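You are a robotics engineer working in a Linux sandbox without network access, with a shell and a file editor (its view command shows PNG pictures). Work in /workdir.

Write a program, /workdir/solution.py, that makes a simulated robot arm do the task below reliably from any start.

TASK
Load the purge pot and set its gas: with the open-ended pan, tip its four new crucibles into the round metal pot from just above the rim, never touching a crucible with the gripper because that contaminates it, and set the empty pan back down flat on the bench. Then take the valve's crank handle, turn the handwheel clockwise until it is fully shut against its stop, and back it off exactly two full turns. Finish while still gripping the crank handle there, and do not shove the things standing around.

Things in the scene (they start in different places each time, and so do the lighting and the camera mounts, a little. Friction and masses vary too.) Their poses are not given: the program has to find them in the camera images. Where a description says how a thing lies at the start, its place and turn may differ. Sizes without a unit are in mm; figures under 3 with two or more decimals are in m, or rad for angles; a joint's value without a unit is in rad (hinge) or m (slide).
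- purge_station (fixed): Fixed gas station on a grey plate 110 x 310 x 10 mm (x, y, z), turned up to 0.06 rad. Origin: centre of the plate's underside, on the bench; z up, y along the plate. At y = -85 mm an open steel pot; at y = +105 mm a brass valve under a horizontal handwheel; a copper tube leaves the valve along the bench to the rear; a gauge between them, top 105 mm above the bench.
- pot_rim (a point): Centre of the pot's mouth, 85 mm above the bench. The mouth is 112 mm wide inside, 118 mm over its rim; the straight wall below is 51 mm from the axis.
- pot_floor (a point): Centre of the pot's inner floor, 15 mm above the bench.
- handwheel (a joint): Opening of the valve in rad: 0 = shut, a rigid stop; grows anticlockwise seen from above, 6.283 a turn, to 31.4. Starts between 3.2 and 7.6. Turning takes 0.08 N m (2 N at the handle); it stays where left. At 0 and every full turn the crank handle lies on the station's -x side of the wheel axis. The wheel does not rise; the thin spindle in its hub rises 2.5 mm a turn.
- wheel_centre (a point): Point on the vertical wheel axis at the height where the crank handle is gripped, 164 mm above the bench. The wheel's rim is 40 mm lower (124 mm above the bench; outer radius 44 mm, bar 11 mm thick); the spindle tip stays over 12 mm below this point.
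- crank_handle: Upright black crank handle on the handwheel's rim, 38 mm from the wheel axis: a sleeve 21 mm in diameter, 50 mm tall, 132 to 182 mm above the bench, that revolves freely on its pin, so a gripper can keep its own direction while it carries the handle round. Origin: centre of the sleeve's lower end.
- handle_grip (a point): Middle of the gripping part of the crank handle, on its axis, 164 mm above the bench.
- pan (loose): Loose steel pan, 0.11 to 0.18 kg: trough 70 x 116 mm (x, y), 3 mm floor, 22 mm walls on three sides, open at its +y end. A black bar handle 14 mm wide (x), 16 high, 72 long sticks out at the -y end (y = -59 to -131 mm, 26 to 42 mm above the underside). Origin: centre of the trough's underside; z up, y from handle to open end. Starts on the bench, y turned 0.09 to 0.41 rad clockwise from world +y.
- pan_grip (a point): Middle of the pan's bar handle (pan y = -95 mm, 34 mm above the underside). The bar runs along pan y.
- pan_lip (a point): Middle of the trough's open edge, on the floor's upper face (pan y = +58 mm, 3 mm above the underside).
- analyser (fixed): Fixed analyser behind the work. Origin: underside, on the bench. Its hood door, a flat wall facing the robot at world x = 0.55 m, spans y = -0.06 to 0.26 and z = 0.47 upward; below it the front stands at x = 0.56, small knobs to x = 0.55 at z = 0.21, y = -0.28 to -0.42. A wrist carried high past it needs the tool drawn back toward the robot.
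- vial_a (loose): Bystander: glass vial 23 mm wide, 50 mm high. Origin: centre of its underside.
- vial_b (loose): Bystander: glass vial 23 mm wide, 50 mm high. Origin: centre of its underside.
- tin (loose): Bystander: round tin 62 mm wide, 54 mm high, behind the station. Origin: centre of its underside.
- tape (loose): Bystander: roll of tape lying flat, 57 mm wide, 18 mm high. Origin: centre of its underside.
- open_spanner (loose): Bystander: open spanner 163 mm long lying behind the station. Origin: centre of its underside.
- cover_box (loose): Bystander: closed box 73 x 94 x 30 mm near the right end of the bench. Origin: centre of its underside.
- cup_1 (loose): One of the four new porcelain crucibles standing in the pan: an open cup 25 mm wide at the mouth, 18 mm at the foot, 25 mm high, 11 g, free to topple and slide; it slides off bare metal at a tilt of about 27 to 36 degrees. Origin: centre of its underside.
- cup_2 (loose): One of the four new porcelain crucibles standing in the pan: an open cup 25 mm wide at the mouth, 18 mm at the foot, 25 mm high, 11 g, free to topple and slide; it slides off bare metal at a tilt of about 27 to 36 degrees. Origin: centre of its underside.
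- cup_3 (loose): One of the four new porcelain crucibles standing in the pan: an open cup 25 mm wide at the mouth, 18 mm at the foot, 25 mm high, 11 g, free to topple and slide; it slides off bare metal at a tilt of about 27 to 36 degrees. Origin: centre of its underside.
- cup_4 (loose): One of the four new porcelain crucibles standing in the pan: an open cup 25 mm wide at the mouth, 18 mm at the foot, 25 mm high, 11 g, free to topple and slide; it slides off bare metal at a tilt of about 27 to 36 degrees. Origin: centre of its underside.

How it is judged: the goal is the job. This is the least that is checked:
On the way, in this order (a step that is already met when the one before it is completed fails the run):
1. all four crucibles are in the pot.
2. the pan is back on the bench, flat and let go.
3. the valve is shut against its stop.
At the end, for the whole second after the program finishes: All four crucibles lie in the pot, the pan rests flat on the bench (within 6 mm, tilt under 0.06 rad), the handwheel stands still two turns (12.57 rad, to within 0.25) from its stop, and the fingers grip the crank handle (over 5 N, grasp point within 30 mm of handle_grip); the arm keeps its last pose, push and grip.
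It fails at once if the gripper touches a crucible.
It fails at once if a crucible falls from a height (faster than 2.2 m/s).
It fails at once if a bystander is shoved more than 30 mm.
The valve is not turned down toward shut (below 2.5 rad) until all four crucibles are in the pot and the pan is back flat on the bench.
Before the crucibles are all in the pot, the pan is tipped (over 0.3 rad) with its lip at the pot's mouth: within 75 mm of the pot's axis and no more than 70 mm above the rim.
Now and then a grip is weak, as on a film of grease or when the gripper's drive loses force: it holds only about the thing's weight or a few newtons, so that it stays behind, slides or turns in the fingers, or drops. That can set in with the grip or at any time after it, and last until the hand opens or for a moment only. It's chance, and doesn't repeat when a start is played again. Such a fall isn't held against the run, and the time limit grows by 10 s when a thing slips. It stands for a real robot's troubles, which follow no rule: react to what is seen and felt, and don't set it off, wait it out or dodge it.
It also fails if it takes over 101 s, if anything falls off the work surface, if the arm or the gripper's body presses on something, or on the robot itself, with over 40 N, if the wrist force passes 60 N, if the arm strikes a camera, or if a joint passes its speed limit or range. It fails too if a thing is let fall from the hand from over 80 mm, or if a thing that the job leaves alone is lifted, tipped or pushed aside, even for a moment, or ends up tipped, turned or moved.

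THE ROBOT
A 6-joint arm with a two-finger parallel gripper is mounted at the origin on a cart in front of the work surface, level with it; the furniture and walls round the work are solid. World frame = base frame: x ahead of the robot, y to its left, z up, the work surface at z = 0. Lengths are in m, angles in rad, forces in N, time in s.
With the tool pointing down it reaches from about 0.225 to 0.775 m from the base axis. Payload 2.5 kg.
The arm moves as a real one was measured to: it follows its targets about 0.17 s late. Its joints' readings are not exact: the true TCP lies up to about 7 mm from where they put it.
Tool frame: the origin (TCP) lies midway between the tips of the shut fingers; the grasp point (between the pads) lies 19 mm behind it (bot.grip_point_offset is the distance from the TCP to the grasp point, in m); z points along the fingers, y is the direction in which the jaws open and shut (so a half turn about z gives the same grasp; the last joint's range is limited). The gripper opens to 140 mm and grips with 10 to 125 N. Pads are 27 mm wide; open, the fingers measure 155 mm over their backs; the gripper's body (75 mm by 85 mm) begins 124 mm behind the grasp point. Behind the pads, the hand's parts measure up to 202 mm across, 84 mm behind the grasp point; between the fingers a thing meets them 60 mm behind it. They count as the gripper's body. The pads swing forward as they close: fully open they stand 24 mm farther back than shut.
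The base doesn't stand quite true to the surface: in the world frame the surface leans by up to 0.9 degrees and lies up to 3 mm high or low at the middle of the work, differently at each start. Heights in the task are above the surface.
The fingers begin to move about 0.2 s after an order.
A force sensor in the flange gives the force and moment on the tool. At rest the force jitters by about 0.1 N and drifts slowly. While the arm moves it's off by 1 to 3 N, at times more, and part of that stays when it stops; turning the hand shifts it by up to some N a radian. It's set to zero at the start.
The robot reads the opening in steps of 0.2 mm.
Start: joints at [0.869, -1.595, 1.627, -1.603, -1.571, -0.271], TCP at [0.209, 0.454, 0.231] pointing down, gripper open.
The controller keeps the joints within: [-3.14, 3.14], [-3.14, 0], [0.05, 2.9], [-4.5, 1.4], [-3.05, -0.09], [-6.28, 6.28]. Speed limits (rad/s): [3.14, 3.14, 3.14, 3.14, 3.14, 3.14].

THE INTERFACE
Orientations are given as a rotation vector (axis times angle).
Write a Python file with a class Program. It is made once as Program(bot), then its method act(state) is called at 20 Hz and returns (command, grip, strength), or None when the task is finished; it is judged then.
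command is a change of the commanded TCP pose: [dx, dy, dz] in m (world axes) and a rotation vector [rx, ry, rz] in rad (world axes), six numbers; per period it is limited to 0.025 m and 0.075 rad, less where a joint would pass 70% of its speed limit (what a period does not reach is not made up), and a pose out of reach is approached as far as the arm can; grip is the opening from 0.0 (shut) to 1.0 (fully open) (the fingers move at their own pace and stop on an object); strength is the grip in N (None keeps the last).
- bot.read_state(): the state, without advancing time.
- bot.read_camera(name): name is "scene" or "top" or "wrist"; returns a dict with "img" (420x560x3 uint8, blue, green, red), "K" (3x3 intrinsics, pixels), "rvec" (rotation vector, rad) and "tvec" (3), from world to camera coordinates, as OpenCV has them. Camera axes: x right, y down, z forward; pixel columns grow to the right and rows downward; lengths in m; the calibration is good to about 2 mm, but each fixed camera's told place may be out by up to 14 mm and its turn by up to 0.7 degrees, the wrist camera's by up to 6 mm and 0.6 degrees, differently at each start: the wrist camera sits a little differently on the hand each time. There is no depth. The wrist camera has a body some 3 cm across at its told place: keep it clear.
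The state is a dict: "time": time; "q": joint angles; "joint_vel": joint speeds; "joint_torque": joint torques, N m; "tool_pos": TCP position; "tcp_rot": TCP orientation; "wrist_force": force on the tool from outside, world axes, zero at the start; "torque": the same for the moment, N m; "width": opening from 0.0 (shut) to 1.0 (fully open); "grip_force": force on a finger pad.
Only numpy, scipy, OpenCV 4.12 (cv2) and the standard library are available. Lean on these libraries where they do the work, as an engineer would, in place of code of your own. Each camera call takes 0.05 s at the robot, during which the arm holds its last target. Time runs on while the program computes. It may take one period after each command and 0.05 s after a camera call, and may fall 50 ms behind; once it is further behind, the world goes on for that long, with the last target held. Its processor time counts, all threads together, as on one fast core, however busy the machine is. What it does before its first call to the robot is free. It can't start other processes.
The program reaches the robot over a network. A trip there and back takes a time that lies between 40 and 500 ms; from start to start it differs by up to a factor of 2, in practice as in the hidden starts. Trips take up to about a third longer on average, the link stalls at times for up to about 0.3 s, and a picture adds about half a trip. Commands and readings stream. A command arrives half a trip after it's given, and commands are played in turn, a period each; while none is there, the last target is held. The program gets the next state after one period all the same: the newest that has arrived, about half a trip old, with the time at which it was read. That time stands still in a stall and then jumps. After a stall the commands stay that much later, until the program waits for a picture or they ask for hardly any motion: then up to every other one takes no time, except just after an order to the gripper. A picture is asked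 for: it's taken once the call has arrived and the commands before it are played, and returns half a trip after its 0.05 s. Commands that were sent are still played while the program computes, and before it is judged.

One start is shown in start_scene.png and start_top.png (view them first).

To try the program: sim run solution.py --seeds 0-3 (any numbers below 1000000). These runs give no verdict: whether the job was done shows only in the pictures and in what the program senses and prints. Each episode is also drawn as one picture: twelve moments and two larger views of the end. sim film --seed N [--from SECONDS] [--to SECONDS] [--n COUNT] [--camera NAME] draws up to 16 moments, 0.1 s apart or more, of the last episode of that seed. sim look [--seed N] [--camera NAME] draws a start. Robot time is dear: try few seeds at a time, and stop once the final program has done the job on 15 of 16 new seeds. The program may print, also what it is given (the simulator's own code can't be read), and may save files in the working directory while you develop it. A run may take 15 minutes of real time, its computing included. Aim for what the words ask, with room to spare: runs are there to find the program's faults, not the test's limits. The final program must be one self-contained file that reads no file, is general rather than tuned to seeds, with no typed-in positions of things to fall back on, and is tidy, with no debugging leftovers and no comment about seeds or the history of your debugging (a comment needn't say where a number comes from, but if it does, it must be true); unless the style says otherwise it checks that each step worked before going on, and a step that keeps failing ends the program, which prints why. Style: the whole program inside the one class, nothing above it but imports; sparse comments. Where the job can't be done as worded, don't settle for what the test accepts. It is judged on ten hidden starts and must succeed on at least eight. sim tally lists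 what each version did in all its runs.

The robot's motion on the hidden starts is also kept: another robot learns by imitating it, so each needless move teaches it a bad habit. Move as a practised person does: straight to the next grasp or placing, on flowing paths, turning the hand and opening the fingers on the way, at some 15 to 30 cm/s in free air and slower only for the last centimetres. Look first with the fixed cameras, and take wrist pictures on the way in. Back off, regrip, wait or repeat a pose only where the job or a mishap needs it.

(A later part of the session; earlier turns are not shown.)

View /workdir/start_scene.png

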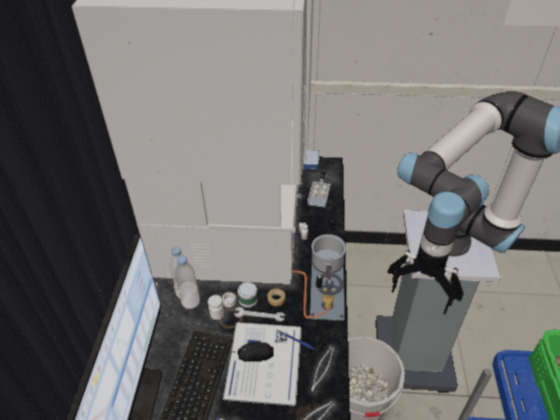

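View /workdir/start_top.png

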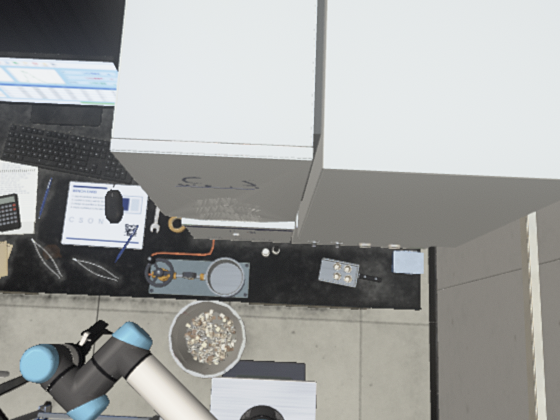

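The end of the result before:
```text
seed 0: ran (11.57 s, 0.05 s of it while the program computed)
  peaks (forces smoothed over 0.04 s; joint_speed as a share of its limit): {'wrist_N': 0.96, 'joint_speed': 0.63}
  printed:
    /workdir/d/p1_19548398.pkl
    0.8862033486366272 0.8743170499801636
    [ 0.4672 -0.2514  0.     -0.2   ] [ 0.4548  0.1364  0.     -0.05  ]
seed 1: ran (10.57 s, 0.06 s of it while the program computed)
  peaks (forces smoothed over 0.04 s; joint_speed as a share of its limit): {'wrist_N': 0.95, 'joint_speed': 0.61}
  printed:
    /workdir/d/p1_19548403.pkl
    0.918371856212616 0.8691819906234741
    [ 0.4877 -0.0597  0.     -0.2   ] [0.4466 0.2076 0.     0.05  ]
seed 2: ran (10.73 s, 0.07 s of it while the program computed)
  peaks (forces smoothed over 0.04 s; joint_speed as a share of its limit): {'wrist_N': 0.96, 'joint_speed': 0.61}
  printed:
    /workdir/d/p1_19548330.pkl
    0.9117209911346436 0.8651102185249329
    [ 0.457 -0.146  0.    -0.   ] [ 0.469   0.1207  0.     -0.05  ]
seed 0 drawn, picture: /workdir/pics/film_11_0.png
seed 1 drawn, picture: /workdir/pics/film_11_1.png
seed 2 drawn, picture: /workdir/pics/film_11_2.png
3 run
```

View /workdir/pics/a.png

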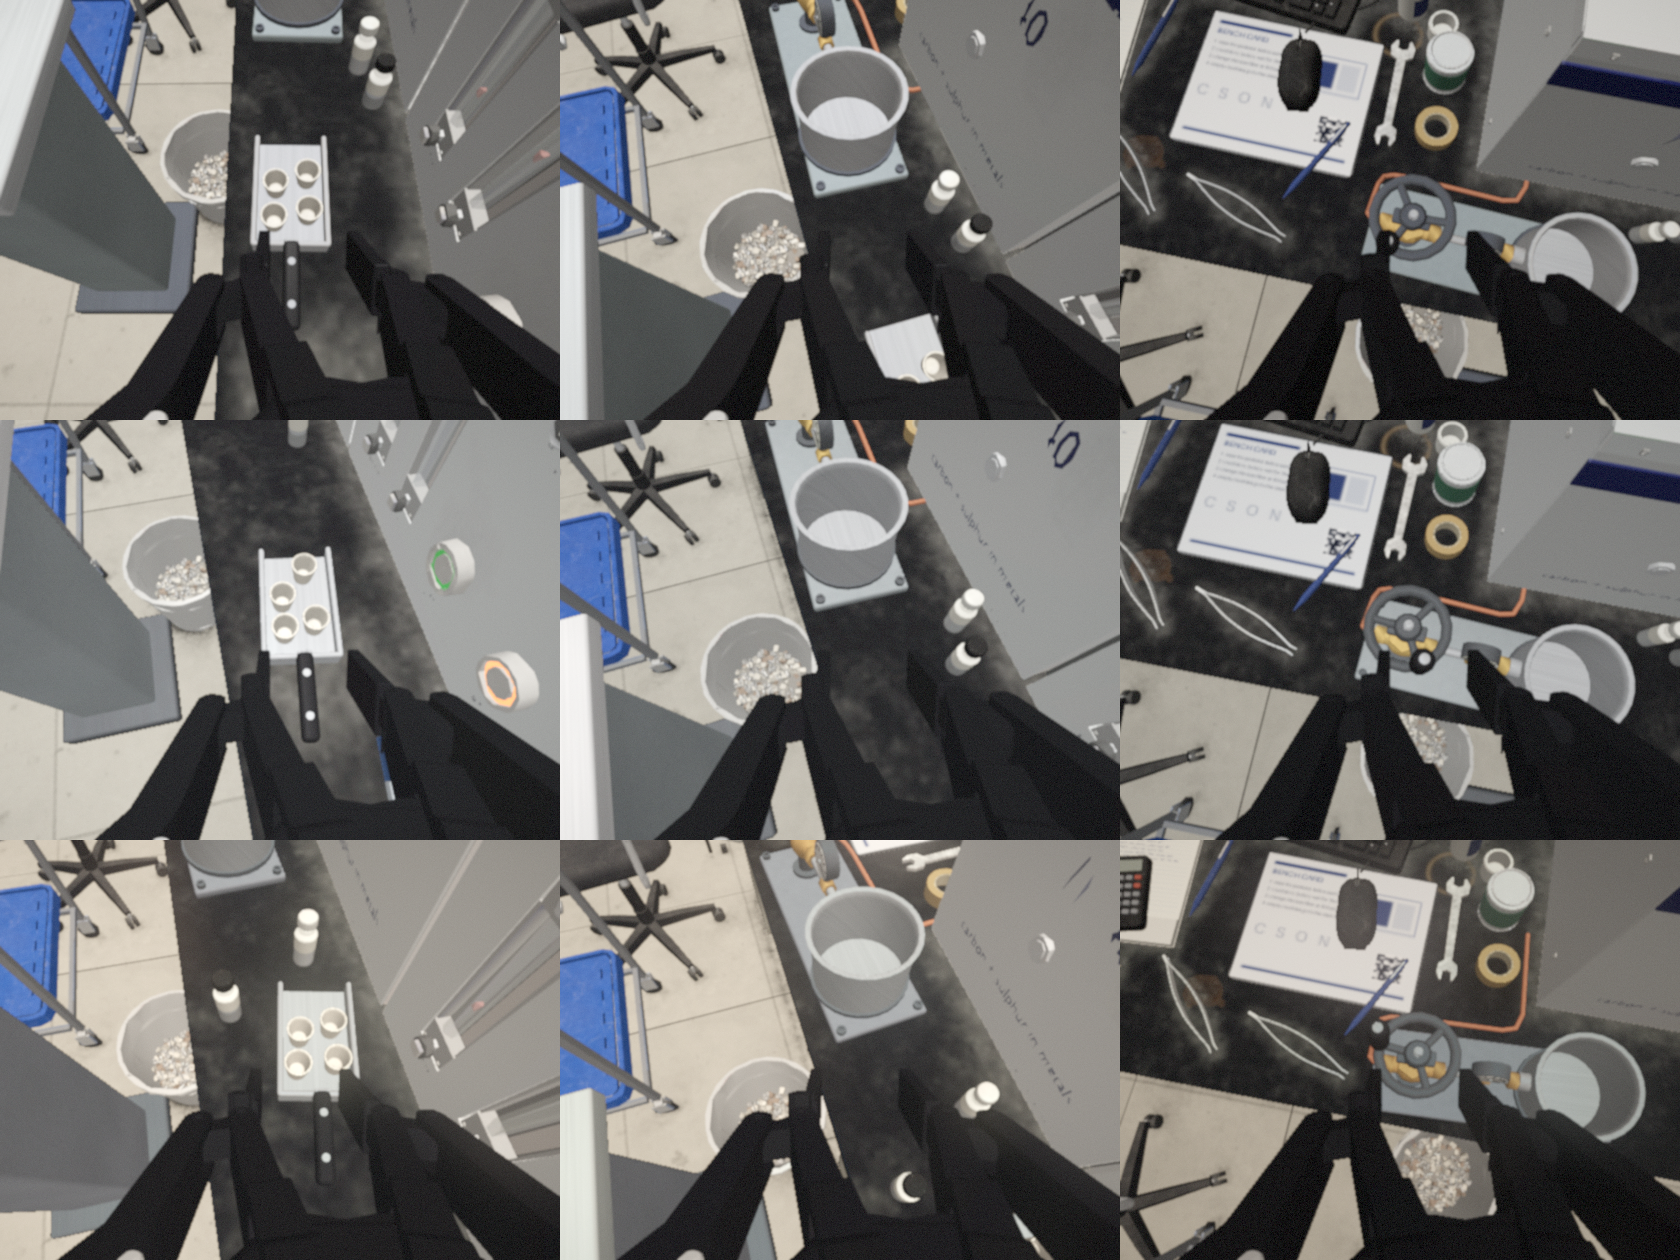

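```bash
cd /workdir; cat > t3.py <<'E'
import sys,pickle,glob,cv2,numpy as np
rows=[]
for f in sorted(glob.glob('d/p1*')):
    L=pickle.load(open(f,'rb'));ims=[p['img'] for p in L['pics'] if p['name']=='wrist'][1:]
    z=lambda a:cv2.resize(a,None,fx=3.5,fy=3.5,interpolation=cv2.INTER_CUBIC)
    rows.append(np.hstack([z(ims[0][120:290,230:380]),z(ims[2][30:200,220:380]),z(ims[3][140:310,220:380])]))
cv2.imwrite('pics/a.png',np.vstack(rows))
E
python3 t3.py
```

View /workdir/pics/a.png

View /workdir/pics/film_11_0.png

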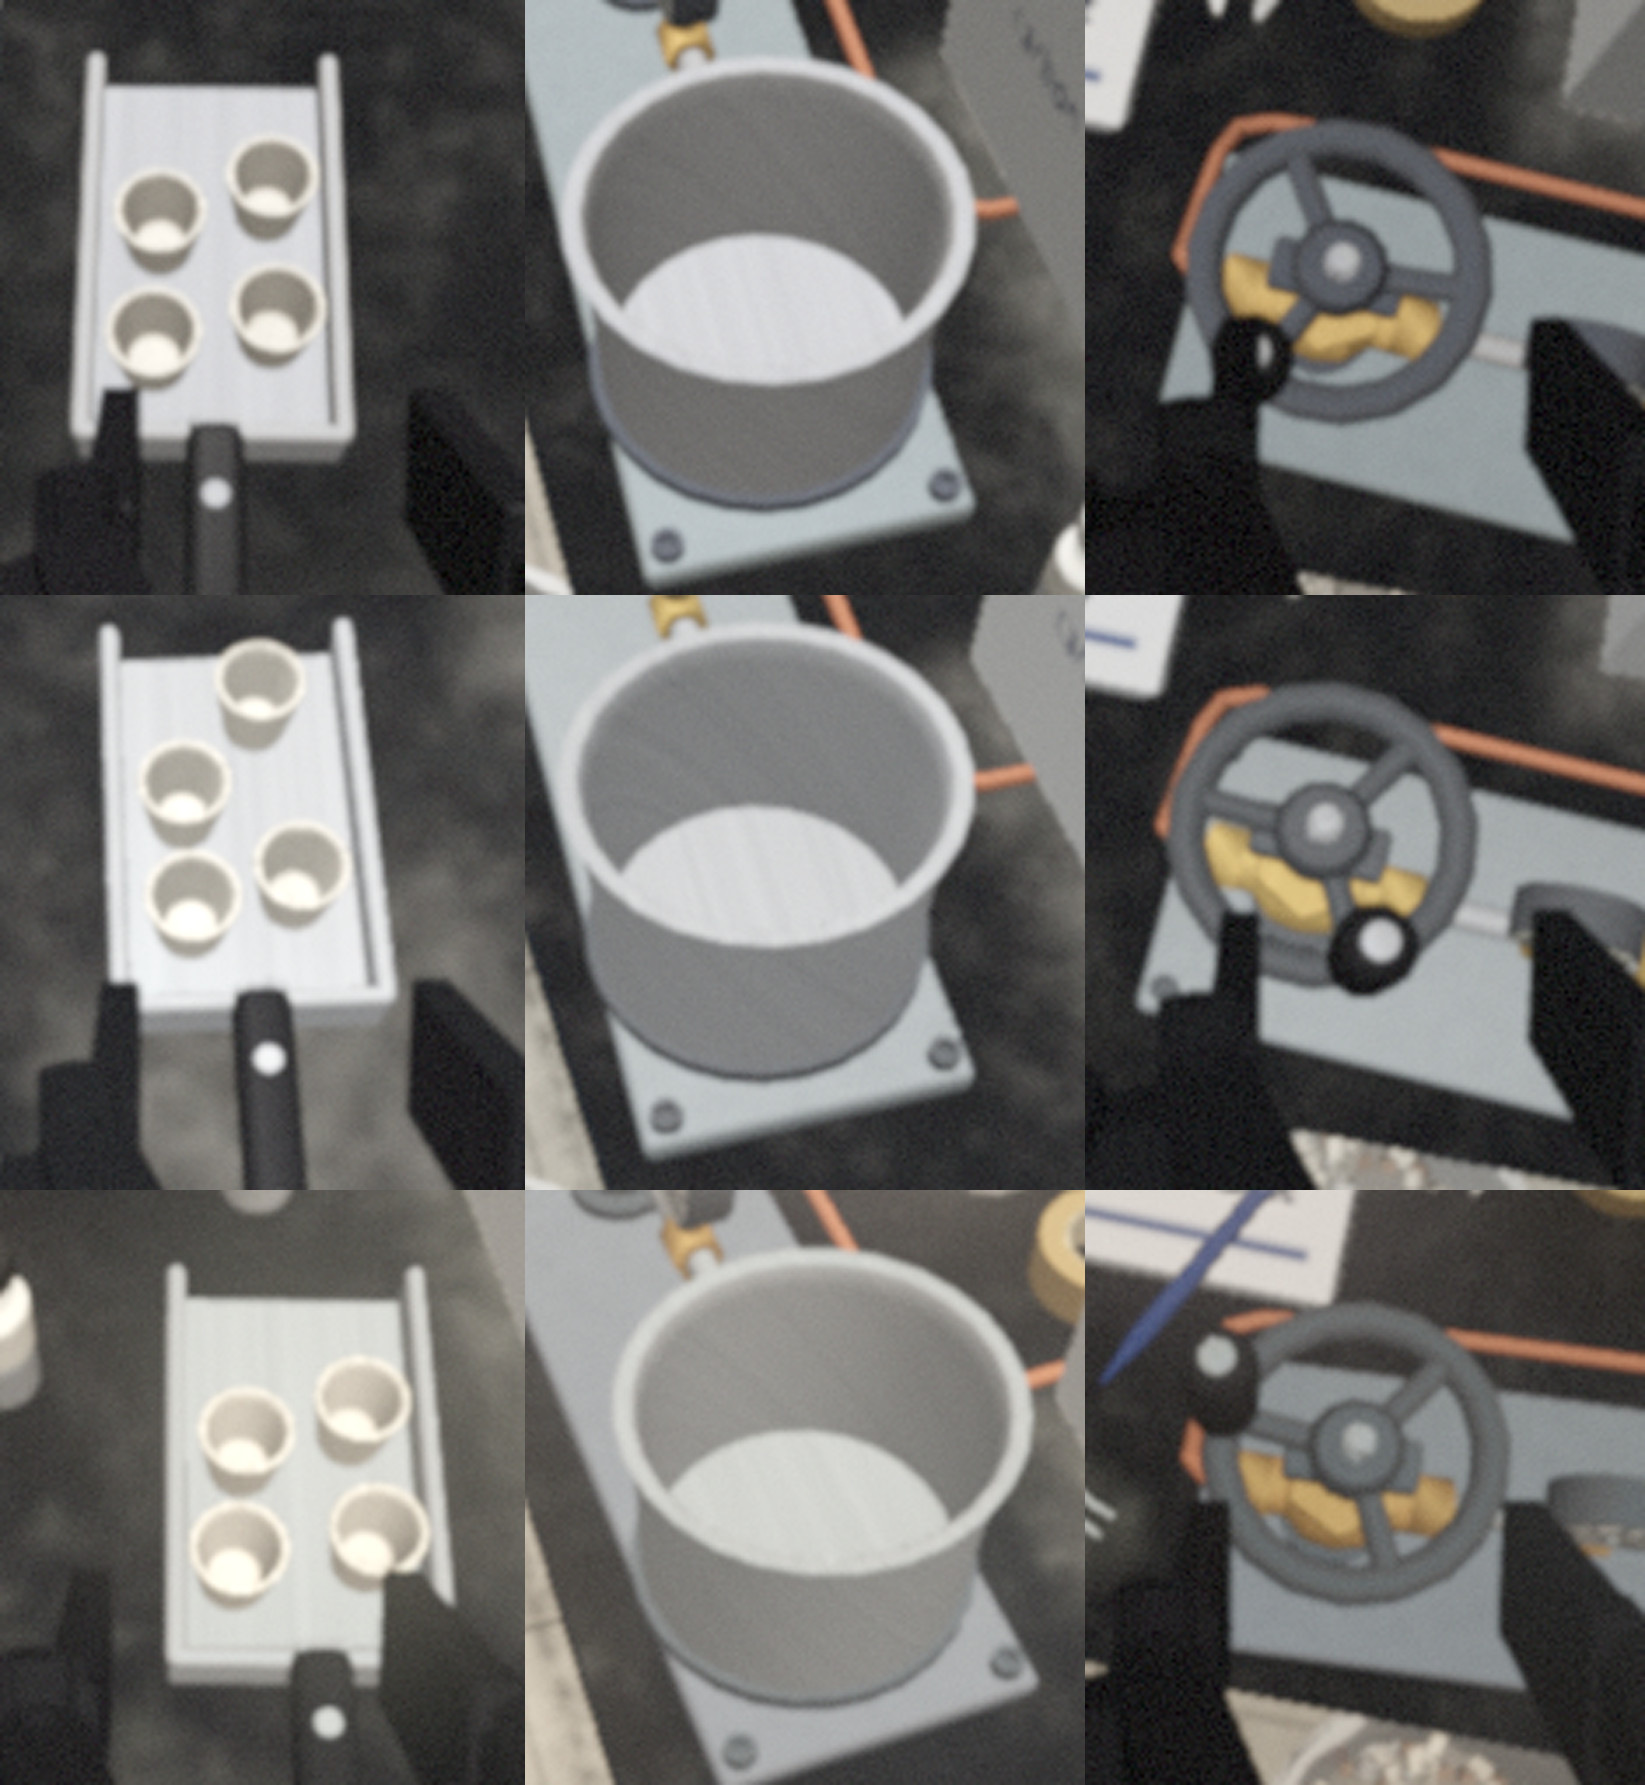

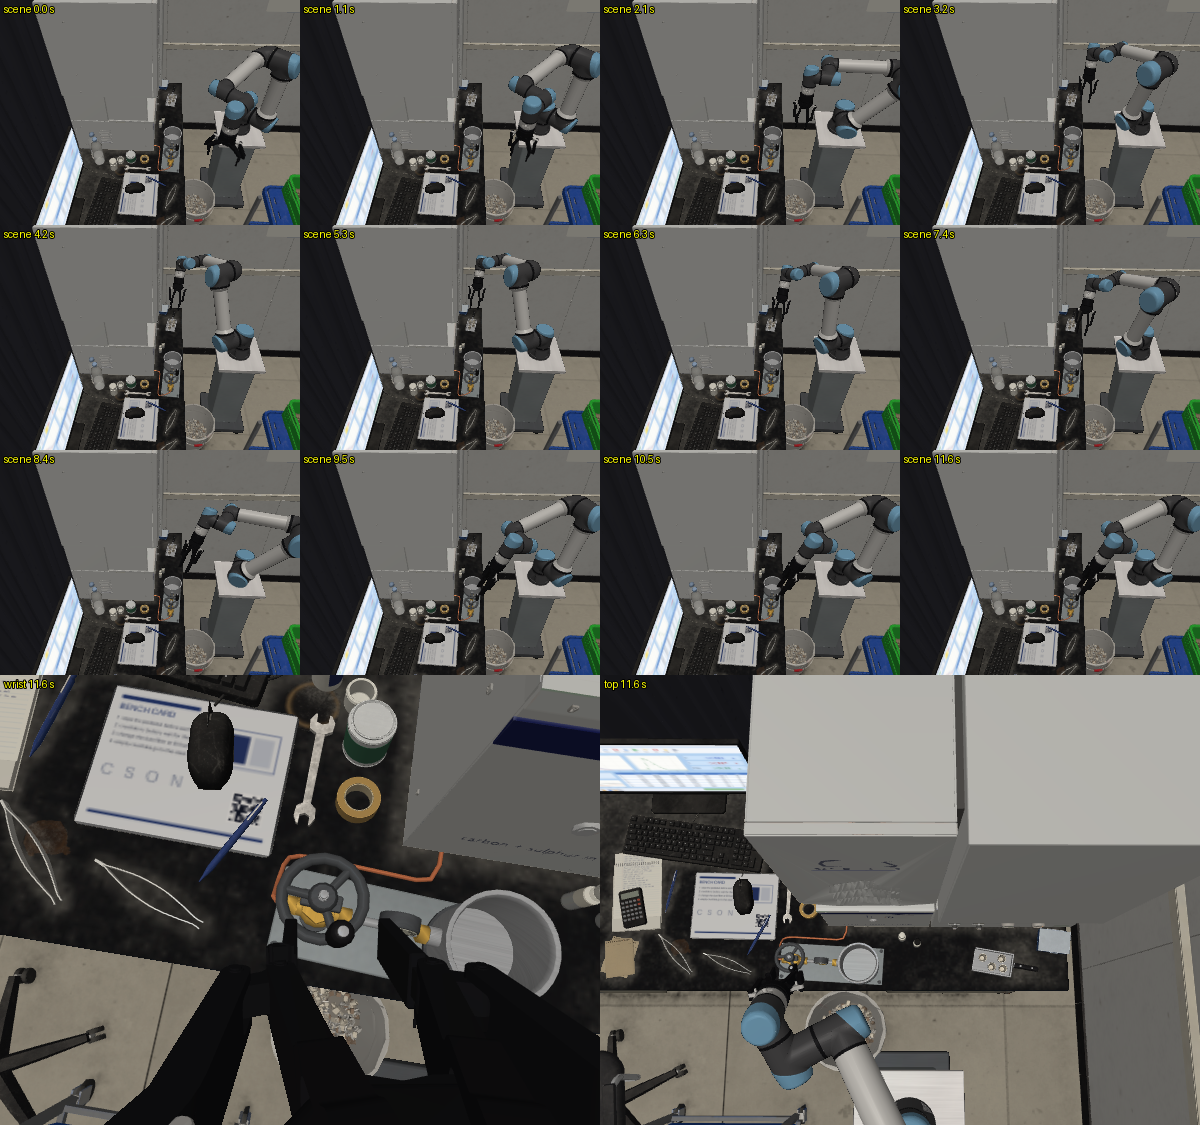

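```bash
cd /workdir; cat > t4.py <<'E'
import pickle,glob,numpy as np
from scipy.optimize import least_squares
np.set_printoptions(precision=4,suppress=True,linewidth=170)
for f in sorted(glob.glob('d/p1*')):
    L=pickle.load(open(f,'rb'));t=np.array([s['time'] for s in L['st']]);p=np.array([s['tool_pos'] for s in L['st']]);c=np.array(L['cmd'])[:,5:8]
    n=L['pics'][2]['i'];print([ (x['i'],x['after']['time']) for x in L['pics']])
    print(t[:12],t[n-3:n+5])
    tc=t[0]+.05*np.arange(n)
    def sim(x):
        tt=np.arange(t[0],t[n+9]+.1,.002);u=np.interp(tt-x[0],tc,c[:n,1]);y=u.copy()
        for i in range(1,len(y)):y[i]=y[i-1]+(u[i]-y[i-1])*(1-np.exp(-.002/abs(x[1])))
        return np.interp(t[:n+9],tt,y)-p[:n+9,1]
    r=least_squares(sim,[.15,.05]);print(r.x,abs(r.fun).max(), p[n+9]-c[n+9])
F=np.array([np.r_[s['time'],s['wrist_force'],s['torque'],s['width'],s['grip_force']] for s in L['st']]);print(F[::4])
E
python3 t4.py
```

```text
[(0, 0.1667), (0, 0.3917), (66, 4.0), (76, 4.75), (102, 6.2917), (144, 8.6333), (154, 9.375)]
[0.     0.5167 0.5667 0.6167 0.6667 0.7167 0.7667 0.8167 0.8583 0.9167 0.9667 1.0083] [3.6167 3.6667 3.7167 3.7583 4.0583 4.1    4.1583 4.2083]
[0.6915 0.1128] 0.0018391423307905774 [0. 0. 0.]
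[(0, 0.1917), (0, 0.4333), (72, 4.3583), (82, 5.1167), (115, 7.0417), (157, 9.4167), (167, 10.2083)]
[0.     0.5417 0.5917 0.6417 0.6917 0.7333 0.7833 0.8333 0.8833 0.9417 0.9917 1.0417] [3.9417 4.     4.0417 4.0833 4.4083 4.4583 4.5083 4.55  ]
[0.7568 0.0918] 0.001370224455487623 [-0.  0.  0.]
[(0, 0.1833), (0, 0.4333), (60, 3.7583), (70, 4.5167), (96, 6.0833), (138, 8.4417), (148, 9.2083)]
[0.     0.5417 0.6    0.6333 0.6917 0.7417 0.8    0.8417 0.8917 0.95   1.     1.0417] [3.3417 3.4    3.4417 3.4917 3.8    3.8583 3.9083 3.9583]
[0.7495 0.0997] 0.001145146064605418 [-0.  0. -0.]
[[ 0.      0.      0.      0.      0.0083  0.0055  0.0031  1.0003  0.    ]
 [ 0.6917 -0.1     0.1182  0.0021  0.0271  0.0079 -0.0029  1.0003  0.    ]
 [ 0.8917 -0.0935  1.0332 -0.37    0.1138  0.0342  0.0099  0.9148  0.    ]
 [ 1.1    -0.9219  1.1724 -0.1425  0.0941  0.0578 -0.0056  0.5423  0.    ]
 [ 1.3    -0.4281  0.3818  1.021  -0.0637  0.0623  0.014   0.3603  0.    ]
 [ 1.4667  0.4832  0.8546 -0.7731 -0.1889  0.0809 -0.0027  0.3603  0.    ]
 [ 1.6917 -0.3076 -0.093  -0.4324 -0.2967  0.1102  0.0106  0.3603  0.    ]
 [ 1.8917 -0.1467 -0.0755  0.2596 -0.3933  0.1303  0.0011  0.3603  0.    ]
 [ 2.1     0.1162  0.1674 -0.2949 -0.4791  0.1644  0.0044  0.3603  0.    ]
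 [ 2.2917  1.1186  0.4021 -0.033  -0.5526  0.1799  0.01    0.3603  0.    ]
 [ 2.4833  0.4839  0.1314 -1.2931 -0.66    0.1902  0.0142  0.3603  0.    ]
 [ 2.6917  0.1753 -0.4506 -0.5432 -0.7525  0.2224  0.0026  0.3603  0.    ]
 [ 2.9    -0.2645  0.06   -1.2975 -0.8465  0.2287  0.0205  0.3603  0.    ]
 [ 3.0917  0.0281 -0.0625 -2.3183 -0.9306  0.2383  0.008   0.3603  0.    ]
 [ 3.2917  1.0058  0.0245 -2.152  -1.0601  0.2286 -0.0092  0.3603  0.    ]
 [ 3.4917  0.6902 -1.5568 -2.606  -1.1894  0.2112 -0.0188  0.3603  0.    ]
 [ 3.9583  0.1494 -0.1646 -1.5543 -1.118   0.2261  0.0025  0.3603  0.    ]
 [ 4.1583  0.1332 -0.3311 -1.5722 -1.1366  0.2329  0.003   0.3603  0.    ]
 [ 4.625   0.2989 -0.3026 -1.6778 -1.1235  0.2384  0.0062  0.3603  0.    ]
 [ 4.8167  0.7135 -0.5366 -1.8801 -1.181   0.2121 -0.0192  0.3603  0.    ]
 [ 5.0167  0.7369 -1.8056 -1.3495 -1.212   0.219  -0.0359  0.3603  0.    ]
 [ 5.2167  0.6832 -1.0167 -2.0405 -1.2067  0.2329 -0.0354  0.3603  0.    ]
 [ 5.4083 -0.1631 -1.5925 -2.6289 -1.1163  0.2884 -0.007   0.3603  0.    ]
 [ 5.6167 -0.1229 -0.2295 -1.7095 -1.0583  0.323   0.0091  0.3603  0.    ]
 [ 5.8167 -0.4011 -0.2036 -2.1265 -0.9979  0.3666  0.0423  0.3603  0.    ]
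 [ 6.2833 -0.1417 -0.9972 -2.1748 -1.1129  0.3465  0.0091  0.3603  0.    ]
 [ 6.4833  0.6165 -1.8688 -2.5894 -1.1841  0.3477 -0.0329  0.3603  0.    ]
 [ 6.675  -0.3533 -2.5281 -2.2776 -1.1701  0.3881 -0.0298  0.3603  0.    ]
 [ 6.8833 -0.338  -1.4674 -1.9717 -0.9953  0.4985 -0.0047  0.3603  0.    ]
 [ 7.0833 -1.4168 -1.4151 -0.8183 -0.8566  0.5687  0.0111  0.3603  0.    ]
 [ 7.2833 -1.735  -2.7655 -1.7372 -0.7609  0.6388  0.0086  0.3603  0.    ]
 [ 7.4833 -2.3374 -1.6328 -0.6413 -0.6099  0.6947 -0.0084  0.3603  0.    ]
 [ 7.6833 -3.1754 -2.852  -0.5876 -0.4742  0.7325 -0.0105  0.3603  0.    ]
 [ 7.8833 -3.7634 -1.2075 -1.1979 -0.3579  0.7658 -0.0129  0.3603  0.    ]
 [ 8.0833 -4.4187 -0.4725 -0.5647 -0.1466  0.7497  0.0036  0.3603  0.    ]
 [ 8.55   -4.6504 -0.4273 -0.6773 -0.102   0.7446 -0.0062  0.3603  0.    ]
 [ 8.7417 -4.7254 -0.911  -0.8185 -0.1267  0.7395 -0.023   0.3603  0.    ]
 [ 8.9417 -4.9815 -1.0189 -0.5965 -0.1254  0.7403 -0.0231  0.3603  0.    ]]
```

```bash
cd /workdir; cat > solution.py <<'E'
import cv2
import numpy as np
from scipy.interpolate import BSpline
from scipy.ndimage import gaussian_filter1d
from scipy.optimize import least_squares
from scipy.spatial.transform import Rotation


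class Program:
    """Poses are (x, y, z, yaw, pitch); the hand's is that of its grasp point, pointing down at pitch 0."""

    DT = 0.05
    DOWN = Rotation.from_matrix([[0, 1, 0], [1, 0, 0], [0, 0, -1]])
    ARM_LAG = 0.09
    AJAR = 0.36
    PAN_LEAN = 0.6
    PAN_GRIP = np.array([0, -0.09, 0.035])
    PAN_LIP = np.array([0, 0.058, 0.003])
    POUR_YAW = -0.25
    RIM = 0.085
    CRANK = 0.038
    CRANK_HEIGHT = 0.166
    CRANK_TURN = (-1.45, 0.4)

    class Failure(Exception):
        pass

    def __init__(self, bot):
        self.bot = bot
        self.state = bot.read_state()
        self.tcp = np.array(self.state["tool_pos"])
        self.rot = Rotation.from_rotvec(self.state["tcp_rot"])
        ahead = self.rot.apply([1, 0, 0])
        self.pose = np.r_[self.tcp - self.rot.apply([0, 0, bot.grip_point_offset]), np.arctan2(-ahead[0], ahead[1]), 0]
        self.opening, self.strength = 1.0, 40.0
        self.mount_shift, self.mount_turn = np.zeros(3), np.eye(3)
        self.steps = self.job()

    def act(self, state):
        self.state = state
        try:
            self.pose = np.array(next(self.steps))
        except StopIteration:
            return None
        except self.Failure as failure:
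            print("Stopped:", failure)
            return None
        rot = self.turn(self.pose[3:]) * self.DOWN
        tcp = self.pose[:3] + rot.apply([0, 0, self.bot.grip_point_offset])
        command = np.r_[tcp - self.tcp, (rot * self.rot.inv()).as_rotvec()]
        self.tcp, self.rot = tcp, rot
        return command, self.opening, self.strength

    # Geometry and motion

    @staticmethod
    def turn(angles):
        return Rotation.from_euler("ZXY", np.r_[angles, 0, 0][:3])

    def place(self, pose, points):
        return np.asarray(points) @ self.turn(pose[3:]).as_matrix().T + pose[:3]

    def plan(self, points, speed=0.28, accel=0.6, land=0.0):
        """One pose a period along a spline through rounded corners; the last `land` metres are slow."""
        points = np.array(points)
        k = min(2, len(points) - 1)
        knots = np.r_[[0] * k, np.linspace(0, 1, len(points) - k + 1), [1] * k]
        path = BSpline(knots, points, k)(np.linspace(0, 1, 300))
        ds = np.linalg.norm(np.diff(path, axis=0) * [1, 1, 1, 0.2, 0.2], axis=1) + 1e-9
        s = np.r_[0, np.cumsum(ds)]
        left = s[-1] - s
        v = np.minimum(speed, np.sqrt(2 * accel * np.minimum(s, left)))
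        if land:
            v = np.minimum(v, np.sqrt(0.04 ** 2 + 2 * accel * np.maximum(left - land, 0)))
        t = np.r_[0, np.cumsum(2 * ds / (v[1:] + v[:-1]))]
        ticks = np.linspace(0, t[-1], int(t[-1] / self.DT) + 2)[1:]
        return np.column_stack([np.interp(ticks, t, column) for column in path.T])

    def move(self, *points, **pace):
        yield from self.plan([self.pose, *points], **pace)

    def hold(self, seconds):
        for _ in range(round(seconds / self.DT)):
            yield self.pose

    def close(self, strength, thickness):
        self.opening, self.strength = 0.0, strength
        for _ in range(30):
            yield self.pose
            width = 0.14 * self.state["width"]
            if abs(width - thickness) < 0.004 and self.state["grip_force"] > 0.6 * strength:
                return True
        return False

    # Vision

    def look(self, name="wrist"):
        shot = self.bot.read_camera(name)
        R = Rotation.from_rotvec(shot["rvec"]).as_matrix().T
        p = -R @ shot["tvec"]
        if name == "wrist":
            p, R = p + R @ self.mount_shift, R @ self.mount_turn
        grey = np.sqrt(cv2.cvtColor(shot["img"], cv2.COLOR_BGR2GRAY).astype(np.float32))
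        return dict(img=shot["img"], grey=grey, K=shot["K"], R=R, p=p)

    @staticmethod
    def project(view, points):
        u = (points - view["p"]) @ view["R"] @ view["K"].T
        return u[..., :2] / u[..., 2:]

    @staticmethod
    def sample(image, uv):
        uv = uv.astype(np.float32)
        return cv2.remap(image, uv[..., 0], uv[..., 1], cv2.INTER_LINEAR, borderMode=cv2.BORDER_REPLICATE)

    @staticmethod
    def grid(xs, ys, z=0.0):
        return np.stack(np.broadcast_arrays(xs[:, None], ys[None], z), -1)

    # An edge sample is: point, tangent, outward direction, tube radius, sign of the outward brightness step.

    @staticmethod
    def line(a, b, count, outward, step, tube=0.0):
        rest = np.r_[np.subtract(b, a) / np.linalg.norm(np.subtract(b, a)), outward, tube / 1000, step]
        return np.c_[np.linspace(a, b, count) / 1000, np.tile(rest, (count, 1))]

    @staticmethod
    def ring(centre, radius, count, side, step, tube=0.0):
        a = np.arange(count) * 2 * np.pi / count
        radial, tangent = np.c_[np.cos(a), np.sin(a), 0 * a], np.c_[-np.sin(a), np.cos(a), 0 * a]
        return np.c_[(centre + radius * radial) / 1000, tangent, side * radial, np.tile([tube / 1000, step], (count, 1))]

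    def fit(self, view, edges, guess, spread, reaches=(8, 4, 2)):
        """Pose that lays the edge samples on the picture's edges, and the share of them that agree."""
        guess, spread = np.array(guess, float), np.array(spread)
        pose, rows = guess, np.arange(len(edges))
        tube = view["K"][0, 0] * edges[:, 9]

        def outline(pose, normal):
            u = (self.place(pose, edges[:, :3]) - view["p"]) @ view["R"] @ view["K"].T
            return (u[:, :2] + tube[:, None] * normal) / u[:, 2:]

        for reach in reaches:
            at, along, out = (self.project(view, self.place(pose, edges[:, :3] + 0.001 * d))
                              for d in (0, edges[:, 3:6], edges[:, 6:9]))
            normal = (along - at)[:, ::-1] * [-1, 1]
            normal *= (np.sign(((out - at) * normal).sum(1)) / np.linalg.norm(normal, axis=1))[:, None]
            at = outline(pose, normal)
            d = np.arange(-reach - 2, reach + 2.1, 0.5)
            profile = self.sample(view["grey"], at[:, None] + d[:, None] * normal[:, None]) ** 2
            slope = gaussian_filter1d(profile, 1.5, axis=1, order=1)
            slope = np.where(edges[:, 10:] == 0, abs(slope), slope * edges[:, 10:])
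            k = np.argmax((slope * np.exp(-0.5 * (d / reach) ** 2))[:, 3:-3], 1) + 3
            k += np.argmax([slope[rows, k + i] for i in (-1, 0, 1)], 0) - 1
            a, b, c = (slope[rows, k + i] for i in (-1, 0, 1))
            offset = d[k] + 0.25 * np.clip((a - c) / np.minimum(a - 2 * b + c, -1e-6), -2, 2)
            found = at + offset[:, None] * normal
            seen = (b > 2) & (at > 3).all(1) & (at < np.subtract(view["grey"].shape[::-1], 4)).all(1)

            def misfit(pose):
                return np.r_[((outline(pose, normal) - found) * normal).sum(1)[seen], (pose - guess) / spread]

            result = least_squares(misfit, pose, x_scale=spread, max_nfev=8, f_scale=0.6,
                                   loss="soft_l1" if reach > 4 else "cauchy")
            pose = result.x
        self.dbg = found[seen], outline(pose, normal), result.fun[:seen.sum()], seen
        return pose, np.sum(abs(result.fun[:seen.sum()]) < 1) / len(edges)

    def search(self, view, shape, half, centre, reach, yaws, step):
        """Best place and yaw of a flat pattern in the plane of the pose `centre`."""
        xs, ys = (np.arange(-n, n + 1) * step for n in np.round(np.array(half) / step))
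        template = shape(*np.meshgrid(xs, ys, indexing="ij")).astype(np.float32)
        area = self.grid(*(np.arange(-r, r, step) for r in np.add(half, reach)))
        best = -1, None
        for yaw in yaws:
            points = self.place(np.r_[centre, yaw], area)
            patch = self.sample(view["grey"], self.project(view, points))
            _, peak, _, (j, i) = cv2.minMaxLoc(cv2.matchTemplate(patch, template, cv2.TM_CCOEFF_NORMED))
            if peak > best[0]:
                best = peak, np.r_[points[i + len(xs) // 2, j + len(ys) // 2], yaw]
        return best

    def calibrate(self, view):
        """Correct the wrist camera's told mount by the outline of the open fingertips."""
        hand = self.turn(self.pose[3:]).as_matrix()
        p, R = hand.T @ (view["p"] - self.pose[:3]), hand.T @ view["R"]
        z = 24 - 1000 * self.bot.grip_point_offset
        edges = np.vstack([edge for k in (-1, 1) for edge in (
            self.line([70 * k, 9, z], [70 * k, -9, z], 12, [-k, 0, 0], 1),
            self.line([71.5 * k, 12, z], [75 * k, 12, z], 6, [0, 1, 0], 1),
            self.line([70 * k, -12.2, z + 4], [70 * k, -13, z + 22], 6, [0, -1, 0], 1))])
        edges[:, :3] -= p
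        error, share = self.fit(dict(view, p=np.zeros(3), R=R), edges, np.zeros(6), [0.006] * 3 + [0.008] * 3, (14, 6, 3, 2))
        print("cal", error, share)
        if share < 0.6:
            raise self.Failure("the fingertips were not found in the wrist picture")
        undo = self.turn(error[3:]).as_matrix().T
        self.mount_shift, self.mount_turn = -R.T @ undo @ error[:3], R.T @ undo @ R
        self.mount = dict(p=p - undo @ error[:3], R=undo @ R)

    @staticmethod
    def pan_shape(x, y):
        return (abs(x) < 0.036) & (abs(y) < 0.059)

    def pan_edges(self):
        return np.vstack([edge for k in (-1, 1) for edge in (
            self.line([34 * k, -54, 22], [34 * k, 54, 22], 20, [k, 0, 0], -1, 2.5),
            self.line([3 * k, 58, 3], [27 * k, 58, 3], 8, [0, 1, 0], -1),
            self.line([12 * k, -57, 22], [30 * k, -57, 22], 6, [0, -1, 0], -1, 2.5),
            self.ring([0, -95 + 17 * k, 42], 3, 6, 1, -1))])

    def survey(self, top):
        def pot_shape(x, y):
            return np.where(np.hypot(x, y) < 0.059, 1, 0.65 * ((abs(x) < 0.057) & (y > -0.064)))

        reach = (0.19, 0.58)
        a, pan = self.search(top, self.pan_shape, (0.048, 0.072), [0.45, 0, 0.012], reach, np.arange(-0.8, 0.25, 0.1), 0.003)
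        b, pot = self.search(top, pot_shape, (0.066, 0.09), [0.45, 0, self.RIM], reach, [-0.05, 0, 0.05], 0.003)
        if min(a, b) < 0.65:
            raise self.Failure("the pan or the pot was not found in the top picture")
        return np.r_[pan[:2], 0, pan[3], 0], np.r_[pot[:2], 0, pot[3], 0]

    def find_pan(self, view, guess):
        _, rough = self.search(view, self.pan_shape, (0.046, 0.07), guess[:3] + [0, 0, 0.012], (0.05, 0.05),
                               guess[3] + np.arange(-2, 3) * 0.05, 0.002)
        return self.fit(view, self.pan_edges(), np.r_[rough[:2], guess[2], rough[3], 0], [0.02, 0.02, 0.01, 0.2, 0.005])

    def find_pot(self, view, guess):
        edges = np.vstack([self.ring([0, 0, 82], 56, 60, side, -1, 3) for side in (-1, 1)])
        return self.fit(view, edges, guess, [0.02, 0.02, 0.008, 1e-4, 1e-4], (14, 8, 4, 2))

    def find_wheel(self, view, guess):
        def shape(x, y):
            r = np.hypot(x, y)
            return np.select([r < 0.004, r < 0.013, r < 0.033, r < 0.044], [1, 0.4, 0.8, 0.4], 0.5)

        _, rough = self.search(view, shape, (0.042, 0.042), guess[:3] + [0, 0, 0.126], (0.025, 0.025), [0], 0.001)
        edges = np.vstack([self.ring([0, 0, 124], 38, 60, side, 0, 5.5) for side in (-1, 1)])
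        return self.fit(view, edges, np.r_[rough[:2], guess[2:]], [0.01, 0.01, 0.005, 1e-4, 1e-4], (4, 3, 2))

    def find_crank(self, view, wheel):
        """Bearing of the crank handle: its bright cap within the black sleeve."""
        bearings = np.arange(0, 2 * np.pi, 0.02)
        caps = wheel[:3] + np.c_[self.CRANK * np.cos(bearings), self.CRANK * np.sin(bearings), 0.183 + 0 * bearings]
        inner, outer = (self.sample(view["grey"], self.project(view, caps[:, None] + self.ring([0, 0, 0], r, 12, 1, 0)[:, :3]))
                        for r in (2, 7.5))
        score = inner.mean(1) - outer.mean(1) - outer.std(1)
        cap, share = self.fit(view, self.ring([0, 0, 0], 4.5, 16, 1, -1), np.r_[caps[score.argmax()], 0], [0.01, 0.01, 1e-4, 1e-4], (4, 2))
        print("crank", score.max(), cap, share, np.linalg.norm((cap - wheel[:4])[:2]))
        return np.arctan2(cap[1] - wheel[1], cap[0] - wheel[0])

    def job(self):
        yield self.pose
E
cat > off.py <<'E'
import pickle,glob,numpy as np,time,cv2
from solution import Program
np.set_printoptions(precision=4,suppress=True,linewidth=170)
class B:
    grip_point_offset=.0188
    def __init__(s,L): s.L=L;s.k=0
    def read_state(s):return s.L['st'][0]
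    def read_camera(s,n):return s.L['pics'][s.k]
def load(f):
    L=pickle.load(open(f,'rb'));b=B(L);p=Program(b)
    def V(k): b.k=k;return p.look(L['pics'][k]['name'])
    p.calibrate(V(0));return L,p,V
def draw(p,v,sc=3,h=90):
    im=cv2.resize((255*(v['img']/255.)**.7).astype(np.uint8),None,fx=sc,fy=sc,interpolation=cv2.INTER_CUBIC)
    for pts,col in ((p.dbg[1],(0,0,255)),(p.dbg[0],(0,200,0))):
        for q in pts: cv2.circle(im,(int((q[0]+.5)*sc),int((q[1]+.5)*sc)),1,col,-1)
    c=(p.dbg[1].max(0)+p.dbg[1].min(0))/2*sc
    return cv2.getRectSubPix(im,(2*h*sc,2*h*sc),(int(c[0]),int(c[1])))
E
cat > t5.py <<'E'
from off import *
rows=[]
for f in sorted(glob.glob('d/p1*')):
    L,p,V=load(f);pan,pot=p.survey(V(1));r=[]
    for k in (2,3):
        t=time.time();x,q=p.find_pan(V(k),pan);print('pan',x,q,x-pan,time.time()-t)
    r.append(draw(p,V(3)))
    t=time.time();g=pot+np.r_[(x-pan)[:3],0,0];y,q=p.find_pot(V(4),g);print('pot',y,q,y-g,time.time()-t);r.append(draw(p,V(4)))
    g=np.r_[p.place(y,[0,.19,0]),0,0]
    for k in (5,6):
        t=time.time();w,q=p.find_wheel(V(k),g);print('wheel',w,q,w-g,np.linalg.norm((w-y)[:2]),time.time()-t);im=draw(p,V(k));print(p.find_crank(V(k),w))
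    rows.append(np.hstack(r+[im]))
cv2.imwrite('pics/a.png',np.vstack(rows))
E
python3 t5.py
```

View /workdir/pics/a.png

```text
cal [ 0.0016 -0.0049 -0.0007 -0.0021  0.0006 -0.0013] 0.875
pan [ 0.4484 -0.1523 -0.0062 -0.0225  0.009 ] 0.925 [-0.0096 -0.0043 -0.0062 -0.0225  0.009 ] 0.017590761184692383
pan [ 0.4484 -0.1519 -0.0063 -0.0232  0.0084] 0.9375 [-0.0096 -0.0039 -0.0063 -0.0232  0.0084] 0.017688751220703125
pot [ 0.4648  0.1244  0.0003 -0.05   -0.    ] 0.8333333333333334 [ 0.0044  0.0072  0.0065 -0.     -0.    ] 0.013058900833129883
wheel [0.4742 0.3156 0.0036 0.     0.    ] 0.7666666666666667 [-0.0002  0.0014  0.0034  0.      0.    ] 0.19141985528179575 0.01306605339050293
crank 2.3197842 [ 0.4397  0.3327  0.1866 -0.    ] 0.5 0.03849083777527626
2.683255697464268
wheel [0.474  0.3156 0.0039 0.     0.    ] 0.7333333333333333 [-0.0003  0.0014  0.0037  0.      0.    ] 0.1913534464352347 0.012136697769165039
crank 6.844469 [ 0.4394  0.333   0.1869 -0.    ] 1.0 0.03870440098133611
2.6746102999737817
cal [ 0.0018 -0.004   0.0013  0.0049  0.0013  0.001 ] 0.8541666666666666
pan [ 0.4639 -0.2525 -0.0022 -0.1688  0.0033] 0.8375 [-0.0013 -0.0005 -0.0022  0.0312  0.0033] 0.01858067512512207
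pan [ 0.4639 -0.2525 -0.0022 -0.1684  0.0033] 0.8625 [-0.0013 -0.0004 -0.0022  0.0316  0.0033] 0.01754593849182129
pot [ 0.4544  0.1454  0.0032 -0.05   -0.    ] 0.8166666666666667 [-0.0002  0.0089  0.0054 -0.     -0.    ] 0.01475977897644043
wheel [0.4666 0.3375 0.0069 0.     0.    ] 0.7166666666666667 [0.0027 0.0024 0.0038 0.     0.    ] 0.19254509575331985 0.011751651763916016
crank 4.750675 [0.4314 0.32   0.1899 0.    ] 1.0 0.039305722789467396
-2.680379421448791
wheel [0.4378 0.3129 0.0059 0.     0.    ] 0.23333333333333334 [-0.0261 -0.0223  0.0027  0.      0.    ] 0.16830299099645535 0.014678478240966797
crank 1.0390029 [ 0.4065  0.2897  0.1889 -0.    ] 0.4375 0.03887689674634004
-2.502458742214639
cal [-0.004  -0.0033  0.0006  0.0087  0.0007  0.0008] 0.875
pan [ 0.5018 -0.083  -0.0024 -0.2191  0.0001] 0.875 [ 0.0131 -0.0221 -0.0024 -0.0191  0.0001] 0.014304161071777344
pan [ 0.5018 -0.0829 -0.0025 -0.2202  0.0003] 0.9 [ 0.0132 -0.022  -0.0025 -0.0202  0.0003] 0.015084266662597656
pot [ 0.4654  0.201   0.0004  0.05   -0.    ] 0.8166666666666667 [ 0.0047  0.0139  0.0029 -0.     -0.    ] 0.013404369354248047
wheel [0.4547 0.3928 0.0032 0.     0.    ] 0.7583333333333333 [-0.0012  0.002   0.0028  0.      0.    ] 0.19207012478478483 0.012579917907714844
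crank 5.4133286 [0.4587 0.4307 0.1862 0.    ] 1.0 0.03815090248821737
1.4658817421737667
wheel [ 0.4547  0.3928  0.003  -0.      0.    ] 0.7416666666666667 [-0.0012  0.002   0.0026 -0.      0.    ] 0.19208468857940714 0.0113677978515625
crank 5.4771314 [0.4587 0.4308 0.186  0.    ] 1.0 0.03821108472108066
1.4670431314090355
```

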